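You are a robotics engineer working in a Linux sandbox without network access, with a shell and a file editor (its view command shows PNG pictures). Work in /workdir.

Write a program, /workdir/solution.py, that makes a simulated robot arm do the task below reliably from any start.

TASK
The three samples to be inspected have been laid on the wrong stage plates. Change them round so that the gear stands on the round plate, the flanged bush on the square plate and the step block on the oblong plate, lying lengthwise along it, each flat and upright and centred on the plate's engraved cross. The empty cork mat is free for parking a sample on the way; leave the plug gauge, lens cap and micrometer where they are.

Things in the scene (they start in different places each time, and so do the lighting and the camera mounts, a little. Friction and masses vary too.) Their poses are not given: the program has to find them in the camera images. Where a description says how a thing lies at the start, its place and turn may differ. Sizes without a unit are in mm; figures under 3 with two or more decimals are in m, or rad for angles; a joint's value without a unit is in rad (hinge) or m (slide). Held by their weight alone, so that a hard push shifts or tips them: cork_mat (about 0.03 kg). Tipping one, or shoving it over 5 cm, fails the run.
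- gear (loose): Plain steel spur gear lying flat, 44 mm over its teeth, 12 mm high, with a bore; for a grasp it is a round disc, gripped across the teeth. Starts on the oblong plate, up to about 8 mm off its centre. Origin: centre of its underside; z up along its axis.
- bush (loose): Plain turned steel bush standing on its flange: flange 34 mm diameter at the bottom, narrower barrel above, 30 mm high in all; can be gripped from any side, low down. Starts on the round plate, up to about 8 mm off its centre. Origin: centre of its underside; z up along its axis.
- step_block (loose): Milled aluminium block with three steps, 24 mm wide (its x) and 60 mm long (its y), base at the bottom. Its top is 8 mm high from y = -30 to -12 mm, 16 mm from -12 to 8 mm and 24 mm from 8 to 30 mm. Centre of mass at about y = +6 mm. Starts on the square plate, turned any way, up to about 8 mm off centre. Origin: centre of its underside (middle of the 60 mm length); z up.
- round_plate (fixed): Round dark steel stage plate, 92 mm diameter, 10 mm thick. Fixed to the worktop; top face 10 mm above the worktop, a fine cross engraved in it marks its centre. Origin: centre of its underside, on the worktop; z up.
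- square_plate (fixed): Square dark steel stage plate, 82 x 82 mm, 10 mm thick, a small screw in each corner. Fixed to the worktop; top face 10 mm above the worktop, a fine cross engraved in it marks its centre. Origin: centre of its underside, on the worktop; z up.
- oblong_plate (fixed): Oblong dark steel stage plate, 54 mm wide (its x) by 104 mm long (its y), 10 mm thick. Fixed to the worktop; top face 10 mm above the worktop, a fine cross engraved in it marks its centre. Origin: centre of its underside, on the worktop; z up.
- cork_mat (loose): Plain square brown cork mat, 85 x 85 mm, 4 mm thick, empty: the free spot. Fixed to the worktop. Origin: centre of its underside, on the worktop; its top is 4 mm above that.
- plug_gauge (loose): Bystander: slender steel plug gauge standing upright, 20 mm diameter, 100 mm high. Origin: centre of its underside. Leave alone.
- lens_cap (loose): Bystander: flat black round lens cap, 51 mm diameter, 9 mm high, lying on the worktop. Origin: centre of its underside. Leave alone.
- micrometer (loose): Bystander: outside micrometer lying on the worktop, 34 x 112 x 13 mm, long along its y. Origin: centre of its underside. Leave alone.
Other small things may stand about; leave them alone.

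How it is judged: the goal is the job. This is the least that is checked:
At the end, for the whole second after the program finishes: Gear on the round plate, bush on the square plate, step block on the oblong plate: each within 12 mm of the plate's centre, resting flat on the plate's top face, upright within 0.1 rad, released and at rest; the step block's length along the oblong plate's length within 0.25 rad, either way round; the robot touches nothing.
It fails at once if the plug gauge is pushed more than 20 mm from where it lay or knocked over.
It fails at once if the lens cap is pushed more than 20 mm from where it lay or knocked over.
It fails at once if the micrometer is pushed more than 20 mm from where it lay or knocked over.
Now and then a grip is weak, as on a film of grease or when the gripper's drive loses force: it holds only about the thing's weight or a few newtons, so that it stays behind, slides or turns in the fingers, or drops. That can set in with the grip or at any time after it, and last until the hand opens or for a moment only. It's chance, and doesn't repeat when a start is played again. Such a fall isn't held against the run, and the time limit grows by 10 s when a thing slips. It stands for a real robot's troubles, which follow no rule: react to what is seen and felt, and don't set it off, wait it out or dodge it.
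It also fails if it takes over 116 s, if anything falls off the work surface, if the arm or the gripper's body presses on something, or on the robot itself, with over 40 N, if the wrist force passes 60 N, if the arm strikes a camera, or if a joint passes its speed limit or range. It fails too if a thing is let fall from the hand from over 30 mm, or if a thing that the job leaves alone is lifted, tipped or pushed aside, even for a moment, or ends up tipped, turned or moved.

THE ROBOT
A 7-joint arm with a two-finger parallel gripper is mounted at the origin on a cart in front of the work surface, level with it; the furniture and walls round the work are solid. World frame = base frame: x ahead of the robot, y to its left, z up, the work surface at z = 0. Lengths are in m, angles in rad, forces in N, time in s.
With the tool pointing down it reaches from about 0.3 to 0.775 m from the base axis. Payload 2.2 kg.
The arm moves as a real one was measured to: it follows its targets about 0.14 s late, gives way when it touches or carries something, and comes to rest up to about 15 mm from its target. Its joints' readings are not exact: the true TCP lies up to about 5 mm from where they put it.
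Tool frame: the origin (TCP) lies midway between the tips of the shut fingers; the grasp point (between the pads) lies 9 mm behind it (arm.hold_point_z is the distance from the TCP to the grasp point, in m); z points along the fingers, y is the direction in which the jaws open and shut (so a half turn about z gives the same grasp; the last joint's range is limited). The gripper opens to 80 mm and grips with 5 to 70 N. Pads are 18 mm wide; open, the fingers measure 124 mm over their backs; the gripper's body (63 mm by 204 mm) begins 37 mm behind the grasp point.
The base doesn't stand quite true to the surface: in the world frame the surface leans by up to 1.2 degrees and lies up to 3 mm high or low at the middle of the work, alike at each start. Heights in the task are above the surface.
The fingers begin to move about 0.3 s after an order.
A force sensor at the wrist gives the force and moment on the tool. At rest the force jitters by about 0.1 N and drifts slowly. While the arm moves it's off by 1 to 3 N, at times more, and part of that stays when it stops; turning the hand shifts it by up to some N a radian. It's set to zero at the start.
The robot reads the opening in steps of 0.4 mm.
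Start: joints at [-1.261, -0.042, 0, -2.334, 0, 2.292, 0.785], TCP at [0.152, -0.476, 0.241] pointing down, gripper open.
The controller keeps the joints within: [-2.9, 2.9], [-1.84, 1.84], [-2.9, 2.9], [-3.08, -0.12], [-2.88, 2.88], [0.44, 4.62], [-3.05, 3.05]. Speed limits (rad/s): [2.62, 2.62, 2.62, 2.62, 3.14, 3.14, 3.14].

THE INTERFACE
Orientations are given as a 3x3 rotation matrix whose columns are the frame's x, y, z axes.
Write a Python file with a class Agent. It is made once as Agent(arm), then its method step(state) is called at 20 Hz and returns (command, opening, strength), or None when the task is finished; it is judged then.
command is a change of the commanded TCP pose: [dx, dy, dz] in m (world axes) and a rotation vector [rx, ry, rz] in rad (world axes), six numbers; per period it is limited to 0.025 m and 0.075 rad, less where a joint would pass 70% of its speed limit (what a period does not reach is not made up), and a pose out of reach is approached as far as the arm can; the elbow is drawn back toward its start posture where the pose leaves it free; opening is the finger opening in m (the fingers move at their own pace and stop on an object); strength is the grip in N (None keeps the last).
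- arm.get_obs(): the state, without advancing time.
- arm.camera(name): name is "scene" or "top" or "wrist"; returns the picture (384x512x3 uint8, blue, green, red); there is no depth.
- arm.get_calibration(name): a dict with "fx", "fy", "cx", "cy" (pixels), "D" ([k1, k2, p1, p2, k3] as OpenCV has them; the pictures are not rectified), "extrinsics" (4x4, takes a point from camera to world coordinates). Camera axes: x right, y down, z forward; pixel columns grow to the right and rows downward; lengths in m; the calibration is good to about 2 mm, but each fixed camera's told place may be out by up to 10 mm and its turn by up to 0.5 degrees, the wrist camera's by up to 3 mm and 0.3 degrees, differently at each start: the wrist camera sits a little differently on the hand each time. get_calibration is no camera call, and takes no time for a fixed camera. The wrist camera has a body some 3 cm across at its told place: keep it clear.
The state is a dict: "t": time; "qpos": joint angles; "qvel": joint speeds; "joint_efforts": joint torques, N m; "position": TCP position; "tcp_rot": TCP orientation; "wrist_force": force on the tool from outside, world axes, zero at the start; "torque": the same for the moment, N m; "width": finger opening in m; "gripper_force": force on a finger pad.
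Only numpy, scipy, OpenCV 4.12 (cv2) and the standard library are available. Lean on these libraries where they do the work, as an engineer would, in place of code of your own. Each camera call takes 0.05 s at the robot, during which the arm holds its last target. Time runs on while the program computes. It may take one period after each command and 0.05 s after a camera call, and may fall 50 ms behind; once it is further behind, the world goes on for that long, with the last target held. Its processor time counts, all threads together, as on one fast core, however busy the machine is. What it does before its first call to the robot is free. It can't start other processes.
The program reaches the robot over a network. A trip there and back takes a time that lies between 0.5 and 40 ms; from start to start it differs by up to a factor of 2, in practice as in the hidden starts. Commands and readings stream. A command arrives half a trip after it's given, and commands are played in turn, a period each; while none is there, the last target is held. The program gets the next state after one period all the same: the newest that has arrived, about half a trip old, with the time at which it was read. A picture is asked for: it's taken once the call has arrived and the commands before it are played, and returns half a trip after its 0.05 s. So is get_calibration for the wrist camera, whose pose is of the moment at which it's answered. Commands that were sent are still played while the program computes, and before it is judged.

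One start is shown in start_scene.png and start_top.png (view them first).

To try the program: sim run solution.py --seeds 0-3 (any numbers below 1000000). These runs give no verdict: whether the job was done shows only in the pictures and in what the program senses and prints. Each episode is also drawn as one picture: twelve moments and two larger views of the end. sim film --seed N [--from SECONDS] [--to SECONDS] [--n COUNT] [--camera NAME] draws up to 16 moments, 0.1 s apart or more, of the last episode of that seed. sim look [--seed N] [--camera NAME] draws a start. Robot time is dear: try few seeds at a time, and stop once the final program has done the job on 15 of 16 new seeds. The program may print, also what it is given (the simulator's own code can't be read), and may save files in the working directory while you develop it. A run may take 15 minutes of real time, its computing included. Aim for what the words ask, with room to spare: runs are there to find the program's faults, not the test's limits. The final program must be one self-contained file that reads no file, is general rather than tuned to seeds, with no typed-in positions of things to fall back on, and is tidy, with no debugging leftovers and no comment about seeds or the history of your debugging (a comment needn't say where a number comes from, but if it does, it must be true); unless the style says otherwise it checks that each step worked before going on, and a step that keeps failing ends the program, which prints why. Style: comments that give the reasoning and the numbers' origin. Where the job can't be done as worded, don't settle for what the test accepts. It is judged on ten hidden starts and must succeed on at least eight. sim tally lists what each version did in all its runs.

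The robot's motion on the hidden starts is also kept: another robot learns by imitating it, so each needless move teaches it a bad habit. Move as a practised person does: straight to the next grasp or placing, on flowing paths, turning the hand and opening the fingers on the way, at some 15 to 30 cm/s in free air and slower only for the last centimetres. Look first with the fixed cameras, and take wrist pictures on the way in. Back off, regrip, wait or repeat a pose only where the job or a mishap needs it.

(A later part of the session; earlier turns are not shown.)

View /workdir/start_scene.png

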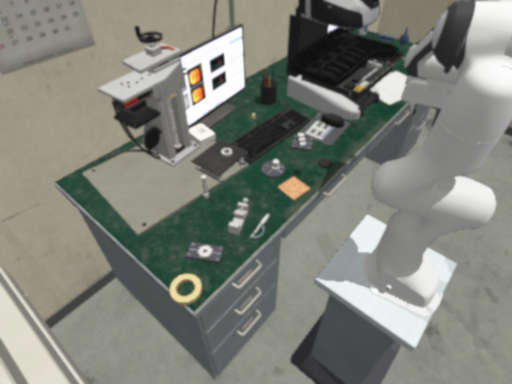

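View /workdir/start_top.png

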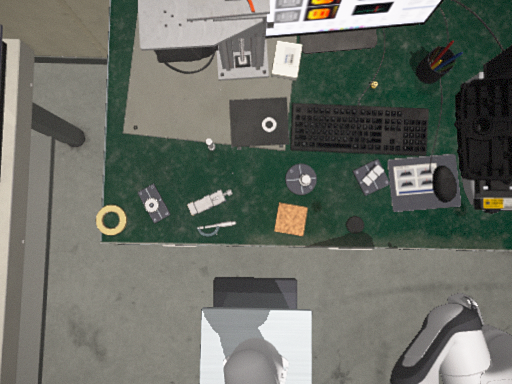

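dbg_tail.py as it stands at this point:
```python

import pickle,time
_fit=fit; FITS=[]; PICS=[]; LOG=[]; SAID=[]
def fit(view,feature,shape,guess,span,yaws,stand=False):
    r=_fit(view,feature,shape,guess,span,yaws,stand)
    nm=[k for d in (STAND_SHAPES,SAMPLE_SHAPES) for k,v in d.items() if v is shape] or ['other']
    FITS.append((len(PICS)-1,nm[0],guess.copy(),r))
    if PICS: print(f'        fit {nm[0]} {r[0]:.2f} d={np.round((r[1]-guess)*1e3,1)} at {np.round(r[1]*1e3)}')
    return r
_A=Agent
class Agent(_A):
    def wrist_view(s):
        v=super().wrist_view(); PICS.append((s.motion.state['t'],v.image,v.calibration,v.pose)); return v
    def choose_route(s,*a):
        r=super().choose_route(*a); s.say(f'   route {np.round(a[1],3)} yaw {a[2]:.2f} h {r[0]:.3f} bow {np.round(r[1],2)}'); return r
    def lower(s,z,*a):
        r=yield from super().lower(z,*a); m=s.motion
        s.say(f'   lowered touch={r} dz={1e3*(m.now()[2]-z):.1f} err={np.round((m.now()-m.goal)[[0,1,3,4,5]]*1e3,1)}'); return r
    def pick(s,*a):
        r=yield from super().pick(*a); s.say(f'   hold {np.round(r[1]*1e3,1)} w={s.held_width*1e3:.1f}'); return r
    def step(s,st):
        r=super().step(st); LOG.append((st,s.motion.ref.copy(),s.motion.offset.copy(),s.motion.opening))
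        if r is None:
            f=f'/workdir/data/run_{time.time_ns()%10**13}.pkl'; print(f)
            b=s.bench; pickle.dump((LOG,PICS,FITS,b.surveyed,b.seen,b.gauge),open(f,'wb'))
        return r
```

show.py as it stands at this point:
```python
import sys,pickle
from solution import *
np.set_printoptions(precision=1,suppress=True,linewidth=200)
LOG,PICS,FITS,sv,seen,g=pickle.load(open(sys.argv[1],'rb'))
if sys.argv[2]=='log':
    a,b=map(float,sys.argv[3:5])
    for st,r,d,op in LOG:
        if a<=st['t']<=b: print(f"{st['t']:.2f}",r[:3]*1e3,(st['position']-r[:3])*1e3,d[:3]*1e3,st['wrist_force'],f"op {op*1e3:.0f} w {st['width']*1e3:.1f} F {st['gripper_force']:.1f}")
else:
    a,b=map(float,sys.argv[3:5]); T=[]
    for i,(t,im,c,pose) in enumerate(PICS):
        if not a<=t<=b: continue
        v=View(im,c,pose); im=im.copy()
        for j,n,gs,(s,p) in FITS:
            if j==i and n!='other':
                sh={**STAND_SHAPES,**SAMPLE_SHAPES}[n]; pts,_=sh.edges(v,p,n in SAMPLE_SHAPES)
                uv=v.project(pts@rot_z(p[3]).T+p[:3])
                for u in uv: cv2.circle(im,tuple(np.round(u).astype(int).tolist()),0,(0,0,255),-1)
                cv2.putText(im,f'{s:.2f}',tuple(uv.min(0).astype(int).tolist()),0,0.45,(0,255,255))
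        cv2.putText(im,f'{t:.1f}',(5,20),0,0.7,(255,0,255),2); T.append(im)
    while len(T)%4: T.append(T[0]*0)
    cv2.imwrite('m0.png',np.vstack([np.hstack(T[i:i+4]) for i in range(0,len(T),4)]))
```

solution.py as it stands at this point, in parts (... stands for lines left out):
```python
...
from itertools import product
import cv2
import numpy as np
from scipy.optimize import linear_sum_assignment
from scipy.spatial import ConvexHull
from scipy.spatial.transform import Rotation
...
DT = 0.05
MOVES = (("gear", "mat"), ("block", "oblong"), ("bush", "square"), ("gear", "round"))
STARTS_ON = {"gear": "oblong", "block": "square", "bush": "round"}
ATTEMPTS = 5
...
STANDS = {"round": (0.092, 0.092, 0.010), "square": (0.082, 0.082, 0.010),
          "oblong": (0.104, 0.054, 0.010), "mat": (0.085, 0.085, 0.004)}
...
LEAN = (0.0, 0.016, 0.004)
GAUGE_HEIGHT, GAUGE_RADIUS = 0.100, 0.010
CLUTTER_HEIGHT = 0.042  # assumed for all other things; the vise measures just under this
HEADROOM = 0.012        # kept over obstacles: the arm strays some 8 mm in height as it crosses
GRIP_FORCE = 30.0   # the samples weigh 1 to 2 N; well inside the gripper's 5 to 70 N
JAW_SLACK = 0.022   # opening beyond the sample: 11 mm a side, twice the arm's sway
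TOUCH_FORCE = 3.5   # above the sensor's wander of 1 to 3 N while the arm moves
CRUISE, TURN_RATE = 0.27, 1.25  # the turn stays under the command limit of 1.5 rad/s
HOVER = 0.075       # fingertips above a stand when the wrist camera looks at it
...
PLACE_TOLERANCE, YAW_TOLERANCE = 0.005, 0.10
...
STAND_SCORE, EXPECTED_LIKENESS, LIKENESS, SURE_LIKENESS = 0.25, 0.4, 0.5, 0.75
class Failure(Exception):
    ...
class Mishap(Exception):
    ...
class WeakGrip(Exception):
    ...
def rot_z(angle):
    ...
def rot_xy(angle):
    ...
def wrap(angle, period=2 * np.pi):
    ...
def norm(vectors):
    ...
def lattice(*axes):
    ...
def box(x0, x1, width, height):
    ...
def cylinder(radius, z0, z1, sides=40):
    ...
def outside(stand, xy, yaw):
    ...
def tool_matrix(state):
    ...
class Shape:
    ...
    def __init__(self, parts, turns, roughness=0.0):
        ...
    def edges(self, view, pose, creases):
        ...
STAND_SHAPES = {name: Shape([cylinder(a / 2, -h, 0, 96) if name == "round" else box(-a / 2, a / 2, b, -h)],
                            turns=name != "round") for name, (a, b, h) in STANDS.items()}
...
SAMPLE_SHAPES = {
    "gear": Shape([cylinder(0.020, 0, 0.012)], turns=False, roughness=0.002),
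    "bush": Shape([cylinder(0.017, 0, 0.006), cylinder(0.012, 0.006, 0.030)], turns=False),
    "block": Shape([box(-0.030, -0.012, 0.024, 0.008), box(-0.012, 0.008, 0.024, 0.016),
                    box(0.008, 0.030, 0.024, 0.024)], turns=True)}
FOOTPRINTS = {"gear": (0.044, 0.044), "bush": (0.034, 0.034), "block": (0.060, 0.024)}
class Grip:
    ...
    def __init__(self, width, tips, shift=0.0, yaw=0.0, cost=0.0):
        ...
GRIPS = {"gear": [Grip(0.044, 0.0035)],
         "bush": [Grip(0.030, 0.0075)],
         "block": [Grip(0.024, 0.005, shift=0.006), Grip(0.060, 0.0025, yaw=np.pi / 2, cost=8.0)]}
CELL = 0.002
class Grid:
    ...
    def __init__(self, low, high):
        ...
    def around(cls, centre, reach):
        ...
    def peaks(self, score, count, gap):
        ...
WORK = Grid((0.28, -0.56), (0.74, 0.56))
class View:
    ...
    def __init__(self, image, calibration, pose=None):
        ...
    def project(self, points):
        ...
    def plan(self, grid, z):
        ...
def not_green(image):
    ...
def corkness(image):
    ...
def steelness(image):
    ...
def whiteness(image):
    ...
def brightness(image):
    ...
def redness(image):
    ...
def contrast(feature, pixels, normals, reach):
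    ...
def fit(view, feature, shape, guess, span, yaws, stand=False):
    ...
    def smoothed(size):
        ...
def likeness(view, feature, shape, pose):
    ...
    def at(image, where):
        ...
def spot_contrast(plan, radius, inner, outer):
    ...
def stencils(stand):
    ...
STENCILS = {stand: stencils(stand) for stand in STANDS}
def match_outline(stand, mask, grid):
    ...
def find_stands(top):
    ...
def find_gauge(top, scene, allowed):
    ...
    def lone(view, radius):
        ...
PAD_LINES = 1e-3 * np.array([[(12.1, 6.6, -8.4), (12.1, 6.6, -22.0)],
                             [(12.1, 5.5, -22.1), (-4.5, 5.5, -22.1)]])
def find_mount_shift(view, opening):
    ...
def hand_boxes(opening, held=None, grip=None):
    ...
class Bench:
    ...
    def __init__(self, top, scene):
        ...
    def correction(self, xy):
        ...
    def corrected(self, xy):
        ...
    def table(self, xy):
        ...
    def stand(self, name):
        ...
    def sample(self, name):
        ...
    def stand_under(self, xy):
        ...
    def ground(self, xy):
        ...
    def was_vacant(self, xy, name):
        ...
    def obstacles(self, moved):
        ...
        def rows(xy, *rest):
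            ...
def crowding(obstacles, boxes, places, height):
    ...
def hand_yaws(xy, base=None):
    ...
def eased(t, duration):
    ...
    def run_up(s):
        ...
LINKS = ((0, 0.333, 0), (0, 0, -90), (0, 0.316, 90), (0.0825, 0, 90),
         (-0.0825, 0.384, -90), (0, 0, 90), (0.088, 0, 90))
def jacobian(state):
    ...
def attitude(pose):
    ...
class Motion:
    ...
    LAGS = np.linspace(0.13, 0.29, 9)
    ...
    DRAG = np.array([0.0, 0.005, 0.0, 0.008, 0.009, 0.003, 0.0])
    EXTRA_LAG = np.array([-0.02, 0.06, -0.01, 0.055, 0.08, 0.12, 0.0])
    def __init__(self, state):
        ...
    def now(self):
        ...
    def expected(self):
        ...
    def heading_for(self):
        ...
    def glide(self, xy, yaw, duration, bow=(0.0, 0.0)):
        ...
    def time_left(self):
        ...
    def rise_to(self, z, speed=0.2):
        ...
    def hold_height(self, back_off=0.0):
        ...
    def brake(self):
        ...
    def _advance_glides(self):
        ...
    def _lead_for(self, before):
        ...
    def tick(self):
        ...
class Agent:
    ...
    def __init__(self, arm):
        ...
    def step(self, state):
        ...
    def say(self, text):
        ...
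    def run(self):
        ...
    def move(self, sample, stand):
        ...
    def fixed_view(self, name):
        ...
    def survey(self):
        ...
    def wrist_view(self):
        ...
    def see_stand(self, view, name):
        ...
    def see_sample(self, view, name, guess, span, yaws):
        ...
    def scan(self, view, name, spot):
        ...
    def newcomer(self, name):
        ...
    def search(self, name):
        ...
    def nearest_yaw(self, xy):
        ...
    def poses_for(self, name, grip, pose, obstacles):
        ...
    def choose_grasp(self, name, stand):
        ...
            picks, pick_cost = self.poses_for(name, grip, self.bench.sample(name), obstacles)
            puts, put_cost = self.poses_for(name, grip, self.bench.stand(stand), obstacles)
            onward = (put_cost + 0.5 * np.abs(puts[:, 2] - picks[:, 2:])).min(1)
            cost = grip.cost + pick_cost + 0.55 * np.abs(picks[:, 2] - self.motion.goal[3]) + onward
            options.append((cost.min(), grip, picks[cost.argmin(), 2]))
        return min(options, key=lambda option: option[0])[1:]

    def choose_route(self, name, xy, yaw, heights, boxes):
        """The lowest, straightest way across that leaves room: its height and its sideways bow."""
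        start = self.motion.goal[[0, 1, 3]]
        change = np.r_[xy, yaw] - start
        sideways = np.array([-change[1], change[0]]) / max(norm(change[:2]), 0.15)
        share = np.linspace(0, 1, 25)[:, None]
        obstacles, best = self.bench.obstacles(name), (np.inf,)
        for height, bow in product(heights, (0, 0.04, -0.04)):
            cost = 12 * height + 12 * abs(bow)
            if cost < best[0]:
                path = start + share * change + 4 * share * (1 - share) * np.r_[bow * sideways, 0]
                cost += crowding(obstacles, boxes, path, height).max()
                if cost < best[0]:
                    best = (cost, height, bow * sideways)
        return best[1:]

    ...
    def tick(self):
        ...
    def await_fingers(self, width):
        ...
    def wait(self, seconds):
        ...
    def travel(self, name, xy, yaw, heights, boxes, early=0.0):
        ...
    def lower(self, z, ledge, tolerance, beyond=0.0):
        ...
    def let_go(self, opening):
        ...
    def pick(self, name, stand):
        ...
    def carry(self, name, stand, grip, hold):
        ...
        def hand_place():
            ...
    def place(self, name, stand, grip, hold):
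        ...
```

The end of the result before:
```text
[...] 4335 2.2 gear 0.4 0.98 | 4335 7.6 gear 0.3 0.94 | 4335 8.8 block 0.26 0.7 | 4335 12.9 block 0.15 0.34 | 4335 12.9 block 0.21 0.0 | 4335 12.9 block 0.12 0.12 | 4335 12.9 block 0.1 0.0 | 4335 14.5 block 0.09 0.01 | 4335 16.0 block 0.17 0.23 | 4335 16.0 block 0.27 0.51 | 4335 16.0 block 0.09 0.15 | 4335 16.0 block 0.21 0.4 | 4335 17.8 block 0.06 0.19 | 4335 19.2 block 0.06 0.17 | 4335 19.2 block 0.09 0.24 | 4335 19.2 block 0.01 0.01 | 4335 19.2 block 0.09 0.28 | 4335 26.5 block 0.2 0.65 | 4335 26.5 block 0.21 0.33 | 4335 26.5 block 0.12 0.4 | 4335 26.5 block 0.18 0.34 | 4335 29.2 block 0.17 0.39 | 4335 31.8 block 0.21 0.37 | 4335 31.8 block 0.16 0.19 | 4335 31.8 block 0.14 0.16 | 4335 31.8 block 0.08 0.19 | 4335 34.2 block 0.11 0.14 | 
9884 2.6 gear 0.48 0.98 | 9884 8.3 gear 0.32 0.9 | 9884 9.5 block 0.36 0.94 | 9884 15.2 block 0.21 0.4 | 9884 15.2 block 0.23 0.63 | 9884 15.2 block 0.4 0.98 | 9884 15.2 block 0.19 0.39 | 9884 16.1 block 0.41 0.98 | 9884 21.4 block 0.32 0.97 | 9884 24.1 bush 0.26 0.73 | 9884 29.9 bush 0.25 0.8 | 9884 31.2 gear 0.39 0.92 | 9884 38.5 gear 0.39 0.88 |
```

```bash
cd /workdir; mkdir -p old; mv data/run_* old/; python3 - <<'E'
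s=open('dbg_tail.py').read()
s=s.replace("""    if PICS: print(f'        fit {nm[0]} {r[0]:.2f} d={np.round((r[1]-guess)*1e3,1)} at {np.round(r[1]*1e3)}')""","""    if PICS and stand: print(f'        fit {nm[0]} {r[0]:.2f} d={np.round((r[1]-guess)*1e3,1)} z {r[1][2]*1e3:.1f}')""")
s=s.replace("""    def choose_route""","""    def see_sample(s,v,n,g,*a):
        r=super().see_sample(v,n,g,*a); print(f'        see {n} {r[0]:.2f} d={np.round((r[1]-g)[:3]*1e3,1)}'); return r
    def choose_route""")
s=s.replace("def lower(s,z,*a):","def lower(s,z,*a,**k):").replace("super().lower(z,*a)","super().lower(z,*a,**k)").replace("b.seen,b.gauge)","b.seen,b.__dict__)").replace("np.round(r[1]*1e3,1)} w=","np.round(r[1][:3]*1e3,1)} w=")
s=s.replace("import pickle,time","import pickle,time\nnp.set_printoptions(suppress=True)")
open('dbg_tail.py','w').write(s)
E
cat solution.py dbg_tail.py > dbg.py; sim run dbg.py --seeds 3-6
```

```text
seed 3: ran (34.18 s, 0.23 s of it while the program computed)
  peaks (forces smoothed over 0.04 s; joint_speed as a share of its limit): {'wrist_N': 12.24, 'joint_speed': 0.43}
  printed:
      0.0 s     route [ 0.533 -0.347] yaw -1.35 h 0.085 bow [-0.  0.]
            fit oblong 0.54 d=[  0.9   2.6   0.6 -48.7] z 9.2
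            see gear 0.90 d=[-0.2  1.2  0. ]
      3.6 s     lowered touch=False dz=7.4 err=[-0.6 -1.1  3.5 -4.3 -7.7]
      4.3 s     hold [-1.1  0.  -4.4] w=42.9
      4.3 s     route [ 0.454 -0.112] yaw -0.75 h 0.046 bow [-0. -0.]
            fit mat 0.44 d=[ 2.7  3.  -0.5 43.8] z 6.3
      7.2 s     lowered touch=True dz=0.0 err=[-0.  -1.5 14.  -5.5 -2.8]
            see gear 0.92 d=[-0.8  0.6  0. ]
      8.2 s  gear set down 0.8 mm from the centre of the mat stand
      8.2 s     route [0.553 0.247] yaw 0.66 h 0.085 bow [-0.  0.]
            fit square 0.59 d=[  1.1   1.9   0.  -20. ] z 18.2
            see block 0.79 d=[0.2 0.4 0. ]
     11.4 s     lowered touch=False dz=5.3 err=[-0.1 -1.3  2.7  3.6 -4.9]
     12.1 s     hold [-6.9  0.  -6.8] w=23.6
     12.1 s     route [ 0.531 -0.331] yaw 1.31 h 0.080 bow [ 0. -0.]
            fit oblong 0.41 d=[-0.3  0.5 -0.6 -5. ] z 8.6
     16.5 s     lowered touch=True dz=-0.1 err=[ 0.6  1.1  0.4 -3.2 -1.8]
            see block 0.64 d=[-0.4  0.6  0. ]
     17.5 s  block set down 2.3 mm from the centre of the oblong stand, 0.005 rad askew
     17.5 s     route [ 0.412 -0.235] yaw 1.35 h 0.085 bow [-0. -0.]
            fit round 0.59 d=[ 0.1  1.  -1.2  0. ] z 9.0
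            see bush 0.76 d=[ 0.  -0.2  0. ]
     19.5 s     lowered touch=False dz=6.1 err=[ 0.3 -0.1  2.3 -4.9  7. ]
     20.3 s     hold [ -0.1   0.  -11.3] w=28.8
     20.3 s     route [0.552 0.251] yaw 1.35 h 0.082 bow [-0.  0.]
            fit square 0.47 d=[ 0.1 -1.1 -0.6  5. ] z 17.6
     24.4 s     lowered touch=True dz=0.1 err=[ 0.2 -1.3  3.6  7.7 -5. ]
            see bush 0.83 d=[-0.2 -0.4  0. ]
     25.3 s  bush set down 2.5 mm from the centre of the square stand
     25.3 s     route [ 0.456 -0.109] yaw 2.40 h 0.085 bow [ 0. -0.]
            fit mat 0.64 d=[-0.6  0.8  0.  -5. ] z 6.3
            see gear 1.00 d=[-2.8  2.8  0. ]
     28.3 s     lowered touch=False dz=7.0 err=[ 1.7  1.9 -2.  -5.4 -5.3]
     29.1 s     hold [ 0.   0.  -2.8] w=42.9
     29.1 s     route [ 0.412 -0.238] yaw 2.40 h 0.046 bow [ 0. -0.]
            fit round 0.41 d=[0.  0.8 0.  0. ] z 9.0
     31.4 s     lowered touch=True dz=1.0 err=[ 1.2  0.   2.1 -0.2  0.8]
            see gear 0.90 d=[ 0.  -0.2  0. ]
     32.3 s  gear set down 2.1 mm from the centre of the round stand
     32.8 s  done: all three samples checked on their plates
    /workdir/data/run_4739995278707.pkl
seed 4: ran (36.14 s, 0.22 s of it while the program computed)
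  peaks (forces smoothed over 0.04 s; joint_speed as a share of its limit): {'wrist_N': 10.97, 'joint_speed': 0.51}
  printed:
      0.0 s     route [0.559 0.241] yaw -0.30 h 0.085 bow [-0.  0.]
            fit oblong 0.56 d=[  9.9  -1.9  -0.6 -38.8] z 17.2
            see gear 0.92 d=[ 0.2 -0.2  0. ]
      5.2 s     lowered touch=False dz=5.8 err=[ 0.3 -0.8  4.4 -7.4 -9.7]
      6.0 s     hold [-0.8  0.  -3.6] w=42.9
      6.0 s     route [ 0.427 -0.104] yaw -0.30 h 0.062 bow [ 0. -0.]
            fit mat 0.49 d=[ 2.4 -3.7  0.  48.7] z 5.8
      9.5 s     lowered touch=True dz=-1.3 err=[-0.1  0.3  0.2 -1.8  0.3]
            see gear 1.00 d=[ 0.8 -0.2  0. ]
     10.5 s  gear set down 2.2 mm from the centre of the mat stand
     10.5 s     route [0.525 0.022] yaw 0.96 h 0.085 bow [-0.  0.]
            fit square 0.54 d=[ 1.  -1.7 -1.2 43.7] z 12.7
            see block 0.95 d=[-1.4  0.4  0. ]
     13.2 s     lowered touch=False dz=7.7 err=[ 1.5 -0.8 13.8  5.1 -3.7]
     13.9 s     hold [ 5.6  0.  -5.9] w=23.6
     13.9 s     route [0.573 0.233] yaw 1.43 h 0.080 bow [-0.  0.]
            fit oblong 0.44 d=[ -0.1  -1.1   1.2 -10. ] z 18.4
     17.1 s     lowered touch=True dz=-1.7 err=[ 1.3 -1.4  9.   7.3 -7.7]
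            see block 0.85 d=[-0.4  0.8  0. ]
     18.1 s  block set down 1.9 mm from the centre of the oblong stand, 0.008 rad askew
     18.1 s     route [ 0.542 -0.325] yaw 1.50 h 0.125 bow [ 0. -0.]
            fit round 0.60 d=[ 2.7 -5.9 -1.2  0. ] z 6.8
            see bush 0.72 d=[-1.8  1.4  0. ]
     22.3 s     lowered touch=False dz=8.0 err=[ 0.4  1.2 -1.3 -7.   0.7]
     23.0 s     hold [-0.6  0.  -8.2] w=31.1
     23.0 s     route [0.521 0.025] yaw 1.50 h 0.050 bow [-0. -0.]
            fit square 0.39 d=[ 0.1 -0.8  1.2  0. ] z 13.9
     26.3 s     lowered touch=True dz=-1.8 err=[-0.1 -1.  -0.3 -1.4 -1. ]
            see bush 0.81 d=[0.  0.2 0. ]
     27.2 s  bush set down 2.0 mm from the centre of the square stand
     27.2 s     route [ 0.43  -0.108] yaw 2.70 h 0.085 bow [ 0. -0.]
            fit mat 0.62 d=[-0.2 -1.4  0.  -5. ] z 5.8
            see gear 1.00 d=[ 0.8 -0.6  0. ]
     29.6 s     lowered touch=False dz=5.1 err=[  0.1   0.5  -3.8 -11.8  -5.1]
     30.4 s     hold [ 1.4  0.  -7.3] w=42.6
     30.4 s     route [ 0.548 -0.334] yaw 2.25 h 0.062 bow [0. 0.]
            fit round 0.41 d=[0.  0.3 1.2 0. ] z 8.0
     33.4 s     lowered touch=True dz=0.8 err=[ 1.1 -0.1 -4.8  0.6 -5.1]
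            see gear 0.96 d=[ 0.4 -0.2  0. ]
     34.3 s  gear set down 2.7 mm from the centre of the round stand
     34.8 s  done: all three samples checked on their plates
    /workdir/data/run_4741938191077.pkl
seed 5: ran (34.03 s, 0.23 s of it while the program computed)
  peaks (forces smoothed over 0.04 s; joint_speed as a share of its limit): {'wrist_N': 8.4, 'joint_speed': 0.54}
  printed:
      0.0 s     route [ 0.466 -0.037] yaw -1.20 h 0.085 bow [-0.  0.]
            fit oblong 0.59 d=[ 5.8 -2.1 -0.6 33.7] z 12.8
            see gear 0.96 d=[-1.   0.4  0. ]
      4.0 s     lowered touch=False dz=5.2 err=[-0.1 -1.1 -7.   2.3 -7.4]
      4.8 s     hold [-1.1  0.  -5.6] w=42.9
      4.8 s     route [ 0.502 -0.283] yaw -0.90 h 0.062 bow [0. 0.]
            fit mat 0.53 d=[ 2.3 -3.5  0.6 28.7] z 3.5
      7.7 s     lowered touch=True dz=-0.7 err=[-0.2  0.4  3.1 -0.1 -1.8]
            see gear 0.88 d=[-0.6  0.4  0. ]
      8.7 s  gear set down 1.2 mm from the centre of the mat stand
      8.7 s     route [ 0.423 -0.18 ] yaw 0.12 h 0.085 bow [-0. -0.]
            fit square 0.60 d=[-2.2 -0.2 -1.2 23.7] z 9.7
            see block 0.91 d=[1.  0.8 0. ]
     11.2 s     lowered touch=False dz=8.8 err=[ 2.6 -1.6  2.2 -1.6 -3.5]
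     11.9 s     hold [ 5.7  0.  -4.5] w=23.6
     11.9 s     route [ 0.465 -0.038] yaw -0.70 h 0.047 bow [-0.  0.]
            fit oblong 0.43 d=[-0.6  0.3 -1.8  0. ] z 11.0
     14.7 s     lowered touch=True dz=1.3 err=[ 2.1  0.3  0.6 -4.   0.1]
            see block 0.94 d=[-0.8  1.   0. ]
     15.6 s  block set down 2.4 mm from the centre of the oblong stand, 0.001 rad askew
     15.6 s     route [0.528 0.266] yaw -0.15 h 0.085 bow [-0.  0.]
            fit round 0.60 d=[-2.7  3.2  1.2  0. ] z 17.7
            see bush 0.74 d=[0.4 1.2 0. ]
     18.4 s     lowered touch=False dz=6.5 err=[ 1.  -0.6  3.9 -2.  -7. ]
     19.1 s     hold [-0.7  0.  -7.8] w=30.3
     19.1 s     route [ 0.423 -0.178] yaw -0.15 h 0.066 bow [ 0. -0.]
            fit square 0.49 d=[0.  0.4 0.  5. ] z 9.7
     22.9 s     lowered touch=True dz=-0.1 err=[ 1.3  0.1 -0.4 -0.2  2.4]
            see bush 0.81 d=[-1.  -0.2  0. ]
     23.8 s  bush set down 1.5 mm from the centre of the square stand
     23.8 s     route [ 0.505 -0.286] yaw -0.90 h 0.085 bow [0. 0.]
            fit mat 0.64 d=[ 0.  -0.6  0.   0. ] z 3.5
            see gear 0.92 d=[0.2 0.6 0. ]
     26.1 s     lowered touch=False dz=6.8 err=[ 0.8  0.2 -3.6  5.1  4.6]
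     26.8 s     hold [ 0.1  0.  -4.6] w=42.9
     26.8 s     route [0.517 0.264] yaw -1.35 h 0.079 bow [-0.  0.]
            fit round 0.48 d=[ 0.4 -0.3  0.6  0. ] z 18.3
     31.2 s     lowered touch=True dz=0.6 err=[ 0.8 -0.   0.8 -1.4  3.5]
            see gear 0.98 d=[-0.4 -0.4  0. ]
     32.2 s  gear set down 1.3 mm from the centre of the round stand
     32.7 s  done: all three samples checked on their plates
    /workdir/data/run_4738817116784.pkl
seed 6: ran (38.93 s, 0.23 s of it while the program computed)
  peaks (forces smoothed over 0.04 s; joint_speed as a share of its limit): {'wrist_N': 10.2, 'joint_speed': 0.51}
  printed:
      0.0 s     route [ 0.485 -0.25 ] yaw -1.20 h 0.085 bow [-0.  0.]
            fit oblong 0.56 d=[ 1.5  1.6 -0.6 10. ] z 9.3
            see gear 1.00 d=[-0.6  0.8  0. ]
      3.5 s     lowered touch=False dz=6.5 err=[-0.7 -1.1  1.  -1.8 -6.4]
      4.2 s     hold [-1.   0.  -4.1] w=42.9
      4.2 s     route [ 0.512 -0.129] yaw -0.45 h 0.046 bow [-0.  0.]
            fit mat 0.47 d=[ 3.  -0.2  0.6 33.8] z 5.9
      6.9 s     lowered touch=True dz=-0.7 err=[-0.2 -1.3  8.2 -5.1 -7.5]
            see gear 0.85 d=[-1.8  0.6  0. ]
      7.8 s  gear set down 0.9 mm from the centre of the mat stand
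      7.8 s     route [0.491 0.013] yaw -1.36 h 0.085 bow [-0. -0.]
            fit square 0.59 d=[ 0.6  0.6  0.  -5. ] z 14.0
            see block 0.63 d=[-1.6  5.2  0. ]
     10.1 s     lowered touch=False dz=6.6 err=[-0.3 -0.3  2.7  0.5 -5. ]
     10.8 s     hold [-6.3  0.  -8.1] w=23.6
     10.8 s     route [ 0.489 -0.255] yaw -0.41 h 0.047 bow [ 0. -0.]
            fit oblong 0.39 d=[-0.4  1.2  0.   0. ] z 9.3
     13.7 s     lowered touch=True dz=0.2 err=[ 0.4  0.5  1.  -2.4  0.7]
            see block 0.51 d=[ 4.8 -1.6  0. ]
     14.6 s  block: 7.4 mm from the centre of the oblong stand, 0.005 rad askew
     14.6 s     route [ 0.49  -0.254] yaw -0.40 h 0.085 bow [0. 0.]
            fit oblong 0.61 d=[ 0.  -0.6  0.   0. ] z 9.3
            see block 0.56 d=[0.2 0.  0. ]
     16.4 s     lowered touch=False dz=6.5 err=[-0.2  0.2  7.   2.2  1.4]
     17.1 s     hold [-6.3  0.  -6.4] w=23.6
     17.1 s     route [ 0.489 -0.254] yaw -0.41 h 0.047 bow [-0. -0.]
            fit oblong 0.36 d=[-0.6  0.2  0.   0. ] z 9.3
     19.0 s     lowered touch=True dz=-0.0 err=[-2.   1.3 -1.7 -1.3  0.7]
            see block 0.75 d=[-10.8   5.    0. ]
     19.9 s  block: 11.2 mm from the centre of the oblong stand, 0.006 rad askew
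     19.9 s     route [ 0.472 -0.247] yaw -0.42 h 0.085 bow [-0. -0.]
            fit oblong 0.61 d=[ 1.  -0.5  0.6  0. ] z 9.9
            see block 0.69 d=[ 6.4 -2.8  0. ]
     21.8 s     lowered touch=False dz=5.4 err=[-0.1  1.3  2.2  2.6  3.5]
     22.5 s     hold [-6.5  0.  -7.6] w=23.6
     22.5 s     route [ 0.489 -0.255] yaw -0.41 h 0.047 bow [0. 0.]
            fit oblong 0.37 d=[-0.7  0.4 -0.6  5. ] z 9.3
     24.9 s     lowered touch=True dz=0.5 err=[ 0.3 -0.1  0.3 -3.9 -0.3]
            see block 0.53 d=[ 3.6 -1.4  0. ]
     25.8 s  block: 5.4 mm from the centre of the oblong stand, 0.005 rad askew
     25.8 s     route [ 0.488 -0.254] yaw -0.40 h 0.085 bow [-0. -0.]
            fit oblong 0.61 d=[ 0.4 -0.2  0.  -5. ] z 9.3
            see block 0.58 d=[0.4 0.  0. ]
     27.6 s     lowered touch=False dz=5.9 err=[-0.9 -0.1  6.9  3.1 -0.3]
     28.3 s     hold [-6.6  0.  -7.9] w=23.6
     28.3 s     route [ 0.489 -0.255] yaw -0.41 h 0.047 bow [-0. -0.]
            fit oblong 0.36 d=[-0.6  0.2  0.   5. ] z 9.3
     30.3 s     lowered touch=True dz=-0.0 err=[-0.7  1.5 -3.1 -3.   2.7]
            see block 0.70 d=[-10.6   4.8   0. ]
     31.3 s  block: 11.2 mm from the centre of the oblong stand, 0.013 rad askew
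     31.3 s     route [ 0.473 -0.246] yaw -0.42 h 0.085 bow [-0. -0.]
            fit oblong 0.61 d=[ 1.  -0.3  0.6 -5. ] z 9.9
            see block 0.70 d=[ 6.4 -2.8  0. ]
     33.1 s     lowered touch=False dz=5.5 err=[-0.4  0.7  0.9  2.7  2. ]
     33.8 s     hold [-6.5  0.  -7.7] w=23.6
     33.8 s     route [ 0.489 -0.255] yaw -0.41 h 0.047 bow [0. 0.]
            fit oblong 0.37 d=[-0.7  0.4 -0.6  0. ] z 9.3
     36.2 s     lowered touch=True dz=0.5 err=[ 0.5  0.4 -2.7 -3.9  0.2]
            see block 0.53 d=[ 3.6 -1.4  0. ]
     37.1 s  block: 5.5 mm from the centre of the oblong stand, 0.004 rad askew
     37.6 s  giving up: the block did not get onto the oblong stand in 5 attempts
    /workdir/data/run_4747085887259.pkl
seed 3 drawn, picture: /workdir/pics/film_38_3.png
seed 4 drawn, picture: /workdir/pics/film_38_4.png
seed 5 drawn, picture: /workdir/pics/film_38_5.png
seed 6 drawn, picture: /workdir/pics/film_38_6.png
4 run
```

```bash
cd /workdir; sed -i 's/,0,(0,0,255),-1)/,1,(0,0,255),-1)/' show.py; python3 show.py data/run_4747085887259.pkl pic 8 24;  python3 show.py data/run_4741938191077.pkl log 27.9 30.4;echo;  python3 show.py data/run_4741938191077.pkl log 31.7 34.3
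```

View /workdir/m0.png

```text
27.91 [469.  -51.7  88.8] [21.2 32.3 -7.2] [ 2.   2.6 -5.9] [2.9 1.6 1.6] op 66 w 65.8 F 0.0
27.96 [464.3 -58.5  88.8] [21.2 29.9 -6.8] [ 1.9  2.1 -6.6] [2.1 2.  0.2] op 66 w 65.8 F 0.0
28.01 [459.6 -65.4  88.8] [21.2 28.  -6. ] [ 1.8  1.3 -7.2] [ 1.8  1.4 -0.2] op 66 w 66.2 F 0.0
28.06 [454.9 -72.3  88.8] [21.3 26.8 -4.9] [ 1.6  0.4 -7.6] [ 1.4  3.2 -1.3] op 66 w 66.2 F 0.0
28.11 [450.2 -79.1  88.8] [21.4 26.2 -3.7] [ 1.5 -0.5 -7.9] [ 2.7  3.3 -0.4] op 66 w 66.2 F 0.0
28.16 [445.5 -86.   88.8] [21.4 26.3 -2.6] [ 1.5 -1.1 -8. ] [ 1.3  2.3 -0.7] op 66 w 66.2 F 0.0
28.21 [441.1 -92.4  88.8] [21.2 26.5 -1.5] [ 1.5 -1.5 -8.1] [ 1.3  3.1 -0.4] op 66 w 66.2 F 0.0
28.26 [437.4 -97.9  88.8] [20.4 26.2 -0.7] [ 1.4 -2.  -8. ] [ 1.3  2.1 -0. ] op 66 w 66.2 F 0.0
28.31 [ 434.4 -102.3   88.8] [18.7 24.8 -0.1] [ 1.3 -2.3 -8. ] [2.6 0.5 1.1] op 66 w 66.2 F 0.0
28.36 [ 432.3 -105.3   88.8] [16.1 22.1  0.3] [ 1.2 -2.4 -7.9] [1.9 0.5 0. ] op 66 w 66.2 F 0.0
28.41 [ 431.1 -107.1   88.8] [12.8 18.2  0.6] [ 1.2 -2.4 -7.8] [2.3 2.6 1.9] op 66 w 66.2 F 0.0
28.46 [ 430.6 -107.8   88.8] [ 9.2 13.5  0.7] [ 1.1 -2.4 -7.7] [ 2.1  2.6 -0.1] op 66 w 66.2 F 0.0
28.51 [ 430.5 -108.    87. ] [5.9 8.7 2.5] [ 1.  -2.5 -7.6] [ 0.4  1.9 -0.8] op 66 w 66.2 F 0.0
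28.56 [ 430.5 -108.    83.5] [3.2 4.8 6. ] [ 0.9 -2.6 -7.5] [0.9 1.8 0.6] op 66 w 66.2 F 0.0
28.61 [ 430.5 -108.    79.5] [1.4 1.9 9.8] [ 0.9 -2.7 -7.5] [0.9 2.1 0.7] op 66 w 66.2 F 0.0
28.66 [ 430.5 -108.    73.8] [ 0.4  0.2 15.1] [ 0.8 -2.7 -7.2] [1.4 1.3 1.1] op 66 w 66.2 F 0.0
28.79 [ 430.5 -108.    66.3] [-0.7  0.4 20. ] [ 0.7 -2.6 -6.7] [ 1.7  2.2 -0.3] op 66 w 66.2 F 0.0
28.84 [ 430.7 -108.1   58.3] [-1.2  1.  26.5] [ 0.6 -2.5 -6.2] [1.2 2.4 0.2] op 66 w 66.2 F 0.0
28.89 [ 430.9 -108.3   50.3] [-0.9  1.2 32.5] [ 0.5 -2.3 -5.7] [1.  3.  0.6] op 66 w 66.2 F 0.0
28.94 [ 431.1 -108.4   42.6] [ 0.2  1.3 37.4] [ 0.7 -2.2 -5.1] [1.6 2.6 1.9] op 66 w 66.2 F 0.0
28.99 [ 431.2 -108.5   36.2] [ 1.2  1.5 39.4] [ 1.1 -2.1 -4.5] [1.7 2.8 0.5] op 66 w 66.2 F 0.0
29.04 [ 431.3 -108.6   30.9] [ 1.6  1.8 38.7] [ 1.5 -1.9 -3.8] [1.1 2.4 1.4] op 66 w 66.2 F 0.0
29.09 [ 431.3 -108.6   26.5] [ 1.2  2.4 35.9] [ 1.7 -1.6 -3.1] [1.5 2.3 1.2] op 66 w 66.2 F 0.0
29.14 [ 431.3 -108.6   22.9] [ 0.3  3.2 31.5] [ 1.6 -1.2 -2.5] [1.4 3.  0. ] op 66 w 66.2 F 0.0
29.19 [ 431.3 -108.6   20. ] [-0.8  3.8 26.5] [ 1.3 -0.7 -1.9] [0.7 2.8 0.7] op 66 w 66.2 F 0.0
29.24 [ 431.3 -108.6   17.8] [-1.8  4.1 21.2] [ 1.  -0.1 -1.5] [ 1.2  1.  -1.7] op 66 w 66.2 F 0.0
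29.29 [ 431.3 -108.6   16.3] [-2.4  4.1 16.2] [ 0.6  0.4 -1.5] [ 1.3  1.  -0.1] op 66 w 66.2 F 0.0
29.34 [ 431.3 -108.6   15.1] [-2.7  3.9 11.9] [ 0.3  0.8 -1.6] [ 0.8  1.7 -0.5] op 66 w 66.2 F 0.0
29.39 [ 431.3 -108.6   13.8] [-2.6  3.4  8.8] [-0.   1.1 -1.8] [ 1.8  2.5 -0. ] op 66 w 66.2 F 0.0
29.44 [ 431.3 -108.6   12.6] [-2.2  2.8  6.8] [-0.2  1.3 -1.9] [1.8 3.  0. ] op 66 w 66.2 F 0.0
29.49 [ 431.3 -108.6   11.3] [-1.7  2.1  5.8] [-0.3  1.5 -1.9] [ 1.6  2.3 -1.1] op 66 w 66.2 F 0.0
29.54 [ 431.3 -108.6   10.1] [-1.   1.5  5.7] [-0.4  1.5 -1.9] [ 1.7  1.9 -0.2] op 66 w 66.2 F 0.0
29.59 [ 431.3 -108.6    8.8] [-0.4  0.9  6.1] [-0.3  1.6 -1.8] [ 1.3  2.  -0.1] op 66 w 66.2 F 0.0
29.64 [ 431.3 -108.6    8.8] [0.1 0.5 5.6] [-0.2  1.6 -1.8] [ 1.8  2.1 -0.3] op 0 w 66.2 F 0.0
29.69 [ 431.3 -108.6    8.8] [0.5 0.3 5.1] [-0.1  1.6 -1.8] [2.1 1.9 0. ] op 0 w 66.2 F 0.0
29.74 [ 431.3 -108.6    8.8] [0.6 0.2 4.7] [-0.1  1.6 -1.8] [ 1.3  1.9 -0.1] op 0 w 66.2 F 0.0
29.79 [ 431.3 -108.6    8.8] [0.5 0.1 4.3] [-0.   1.6 -1.8] [1.7 1.9 0. ] op 0 w 66.2 F 0.0
29.84 [ 431.3 -108.6    8.8] [0.4 0.2 4. ] [ 0.   1.6 -1.8] [1.6 1.9 0.1] op 0 w 66.2 F 0.0
29.89 [ 431.3 -108.6    8.8] [0.4 0.2 3.9] [ 0.1  1.7 -1.8] [1.6 1.9 0.1] op 0 w 66.2 F 0.0
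29.94 [ 431.3 -108.6    8.8] [0.5 0.2 3.9] [ 0.1  1.7 -1.8] [1.6 1.9 0.1] op 0 w 66.2 F 0.0
29.99 [ 431.3 -108.6    8.8] [0.7 0.1 4. ] [ 0.2  1.7 -1.8] [1.7 1.8 0.1] op 0 w 65.8 F 0.0
30.04 [ 431.3 -108.6    8.8] [0.8 0.1 4.1] [ 0.3  1.7 -1.8] [1.5 2.  0.1] op 0 w 62.6 F 0.0
30.09 [ 431.3 -108.6    8.8] [ 1.  -0.   4.1] [ 0.5  1.7 -1.8] [1.5 2.1 0.1] op 0 w 58.3 F 0.0
30.14 [ 431.3 -108.6    8.8] [ 1.1 -0.1  4.2] [ 0.5  1.7 -1.8] [1.3 2.2 0. ] op 0 w 53.6 F 0.0
30.19 [ 431.3 -108.6    8.8] [ 1.2 -0.2  4.2] [ 0.5  1.7 -1.8] [1.5 2.2 0.1] op 0 w 48.5 F 0.0
30.24 [ 431.3 -108.6    8.8] [ 1.3 -0.3  4.3] [ 0.5  1.7 -1.8] [1.6 2.  0.1] op 0 w 43.7 F 0.5
30.29 [ 431.3 -108.6    8.8] [ 1.4 -0.4  4.3] [ 0.5  1.7 -1.8] [1.4 2.5 0. ] op 0 w 42.6 F 30.0
30.34 [ 431.3 -108.6    8.8] [ 1.3 -0.4  4.3] [ 0.5  1.7 -1.8] [ 1.4  2.5 -0.1] op 0 w 42.6 F 30.0
30.39 [ 431.3 -108.6   10.6] [ 1.4 -0.4  2.5] [ 0.8  1.6 -1. ] [ 1.5  2.5 -0.1] op 0 w 42.6 F 30.0

31.74 [ 535.6 -311.    63.2] [-31.2  53.1   1.5] [1.6 0.8 3.6] [ 0.7  3.  -0.9] op 0 w 42.6 F 30.0
31.79 [ 540.2 -320.    63.2] [-29.4  50.2  -0.2] [1.4 0.5 3.4] [ 0.7  2.5 -1.5] op 0 w 42.6 F 30.0
31.84 [ 543.7 -326.7   63.2] [-26.5  45.3  -1.8] [1.2 0.2 3. ] [ 3.   2.2 -0.6] op 0 w 42.6 F 30.0
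31.89 [ 546.  -331.1   63.2] [-22.6  38.5  -2.9] [1.1 0.1 2.5] [ 2.7  2.7 -3.2] op 0 w 42.6 F 30.0
31.94 [ 547.2 -333.5   63.2] [-17.9  30.2  -3.8] [0.8 0.2 1.9] [ 2.9  0.6 -1.5] op 0 w 42.6 F 30.0
31.99 [ 547.6 -334.3   61.4] [-13.2  21.3  -2.8] [0.5 0.3 1.3] [ 3.6 -0.3 -1. ] op 0 w 42.6 F 30.0
32.04 [ 547.6 -334.4   57.9] [-9.1 13.3  0. ] [0.3 0.2 0.6] [ 3.2  1.4 -0.7] op 0 w 42.6 F 30.0
32.09 [ 547.6 -334.4   53.9] [-6.   7.   3.4] [-0.1  0.3 -0.1] [ 2.3  0.1 -0.8] op 0 w 42.6 F 30.0
32.14 [ 547.6 -334.4   48.2] [-3.9  2.7  8.4] [-0.5  0.  -1.1] [ 2.2  1.8 -1.8] op 0 w 42.6 F 30.0
32.27 [ 547.6 -334.3   43.1] [-2.6 -0.7  8.9] [-0.8 -0.1 -1.9] [ 2.1  1.7 -1.7] op 0 w 42.6 F 30.0
32.33 [ 547.6 -334.3   38.8] [-2.7 -0.7 11.3] [-1.2 -0.2 -2.6] [ 2.4  2.2 -0.9] op 0 w 42.6 F 30.0
32.38 [ 547.6 -334.2   35.3] [-2.8 -0.9 12.8] [-1.5 -0.2 -3.2] [ 2.3  1.6 -0.4] op 0 w 42.6 F 30.0
32.42 [ 547.7 -334.2   32.3] [-2.9 -0.8 13.2] [-1.8 -0.3 -3.8] [ 1.9  2.1 -1. ] op 0 w 42.6 F 30.0
32.48 [ 547.7 -334.1   29.9] [-3.1 -0.6 12.6] [-2.2 -0.3 -4.2] [ 2.   1.9 -1.5] op 0 w 42.6 F 30.0
32.52 [ 547.7 -334.1   27.7] [-3.2 -0.2 11.6] [-2.6 -0.2 -4.4] [ 0.9  1.7 -1.3] op 0 w 42.6 F 30.0
32.58 [ 547.7 -334.1   25.9] [-3.1  0.3 10.4] [-2.9 -0.1 -4.4] [ 1.5  1.6 -1.5] op 0 w 42.6 F 30.0
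32.62 [ 547.7 -334.1   24.6] [-2.9  0.8  9. ] [-3.2  0.  -4.5] [ 1.3  1.9 -0.5] op 0 w 42.6 F 30.0
32.67 [ 547.7 -334.1   23.6] [-2.5  1.2  7.6] [-3.5  0.2 -4.5] [ 2.1  2.2 -1.2] op 0 w 42.6 F 30.0
32.73 [ 547.7 -334.1   22.8] [-2.   1.6  6.4] [-3.6  0.5 -4.5] [ 2.5  1.9 -0.9] op 0 w 42.6 F 30.0
32.77 [ 547.7 -334.1   21.4] [-1.5  1.8  6.1] [-3.7  0.7 -4.4] [ 2.   2.2 -0.6] op 0 w 42.6 F 30.0
32.83 [ 547.7 -334.1   20.2] [-0.9  1.9  6.2] [-3.8  0.9 -4.3] [ 1.8  2.4 -1. ] op 0 w 42.6 F 30.0
32.88 [ 547.7 -334.1   18.9] [-0.5  1.9  6.5] [-3.8  1.1 -4.1] [ 1.6  1.9 -1.1] op 0 w 42.6 F 30.0
32.92 [ 547.7 -334.1   17.7] [0.  1.9 7.1] [-3.7  1.4 -3.9] [ 1.8  1.5 -1.2] op 0 w 42.6 F 30.0
32.98 [ 547.7 -334.1   16.4] [0.4 1.8 7.6] [-3.6  1.5 -3.7] [ 1.7  1.6 -0.9] op 0 w 42.6 F 30.0
33.02 [ 547.7 -334.1   15.2] [0.6 1.7 7.9] [-3.5  1.7 -3.4] [ 2.   1.8 -1.1] op 0 w 42.6 F 30.0
33.08 [ 547.7 -334.1   13.9] [0.6 1.5 8.1] [-3.4  1.9 -3.1] [ 1.5  1.7 -0.9] op 0 w 42.6 F 30.0
33.12 [ 547.7 -334.1   12.7] [0.6 1.3 8.2] [-3.4  2.  -2.9] [ 2.1  2.4 -1.1] op 0 w 42.6 F 30.0
33.17 [ 547.7 -334.1   11.4] [0.5 1.1 8.1] [-3.3  2.1 -2.7] [ 2.   2.3 -0.8] op 0 w 42.6 F 30.0
33.23 [ 547.7 -334.1   10.2] [0.3 0.9 7.9] [-3.3  2.2 -2.5] [ 1.9  1.7 -1.1] op 0 w 42.6 F 30.0
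33.27 [ 547.7 -334.1    8.9] [0.2 0.7 7.5] [-3.3  2.2 -2.3] [ 2.3  1.2 -0.8] op 0 w 42.6 F 30.0
33.33 [ 547.7 -334.1    7.7] [0.8 0.2 8.6] [-3.2  2.2 -1.9] [2.9 1.7 0.2] op 0 w 42.6 F 30.0
33.38 [ 547.7 -334.1   16.3] [ 1.1 -0.1 -0.1] [-3.2  2.2 -1.9] [1.4 2.4 3.7] op 66 w 42.6 F 30.1
33.42 [ 547.7 -334.1   16.3] [ 1.3 -0.3 -0.1] [-3.2  2.2 -1.9] [1.8 2.4 3.5] op 66 w 42.6 F 30.1
33.48 [ 547.7 -334.1   16.3] [ 1.6 -0.5  0. ] [-3.2  2.2 -1.9] [1.9 2.2 0.1] op 66 w 42.6 F 30.0
33.52 [ 547.7 -334.1   16.3] [ 1.7 -0.5  0.1] [-3.2  2.2 -1.9] [ 2.3  2.  -0.7] op 66 w 42.6 F 30.0
33.58 [ 547.7 -334.1   16.3] [ 1.8 -0.4  0.1] [-3.2  2.2 -1.9] [ 2.1  2.  -0.6] op 66 w 42.6 F 30.0
33.62 [ 547.7 -334.1   16.3] [ 1.9 -0.3  0.1] [-3.2  2.2 -1.9] [ 2.   1.9 -0.5] op 66 w 42.6 F 30.0
33.67 [ 547.7 -334.1   16.3] [ 1.9 -0.3  0.1] [-3.2  2.2 -1.9] [ 2.2  1.9 -0.6] op 66 w 42.6 F 30.0
33.73 [ 547.7 -334.1   16.3] [ 2.  -0.2  0.1] [-3.2  2.2 -1.9] [ 2.1  1.8 -0.1] op 66 w 42.9 F 9.2
33.77 [ 547.7 -334.1   16.3] [ 2.1 -0.2  0.2] [-3.2  2.2 -1.9] [2.4 2.1 0.2] op 66 w 46.1 F 0.0
33.83 [ 547.7 -334.1   18.1] [ 2.3 -0.2 -1.5] [-2.7  2.1 -1.9] [2.3 2.1 0. ] op 66 w 50.4 F 0.0
33.88 [ 547.7 -334.1   21.6] [ 2.5 -0.2 -4.8] [-2.3  2.1 -1.8] [ 2.4  1.9 -0.1] op 66 w 55.2 F 0.0
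33.92 [ 547.7 -334.1   26.8] [  2.7  -0.2 -10. ] [-1.9  2.1 -1.7] [2.  2.2 0.2] op 66 w 59.9 F 0.0
33.98 [ 547.7 -334.1   33.8] [  3.   -0.4 -16.7] [-1.6  2.  -1.6] [1.9 2.  0.1] op 66 w 63.8 F 0.0
34.02 [ 547.7 -334.1   42.6] [  3.4  -0.6 -24.8] [-1.2  1.9 -1.6] [ 2.4  1.8 -0.7] op 66 w 65.4 F 0.0
34.08 [ 547.7 -334.1   51. ] [  3.2  -0.4 -31.9] [-0.8  1.9 -1.9] [ 1.9  1.9 -1.7] op 66 w 65.8 F 0.0
34.12 [ 547.7 -334.1   58.5] [  2.9  -0.2 -36.6] [-0.5  1.9 -2.2] [ 2.2  2.3 -2.1] op 66 w 65.8 F 0.0
34.17 [ 547.7 -334.1   65. ] [  2.9   0.  -38.3] [-0.2  1.9 -2.6] [ 1.9  1.  -2.2] op 66 w 65.8 F 0.0
34.23 [ 547.7 -334.1   70.7] [  3.4  -0.1 -36.9] [ 0.7  1.8 -2.9] [ 1.8  1.5 -1.1] op 66 w 65.8 F 0.0
```

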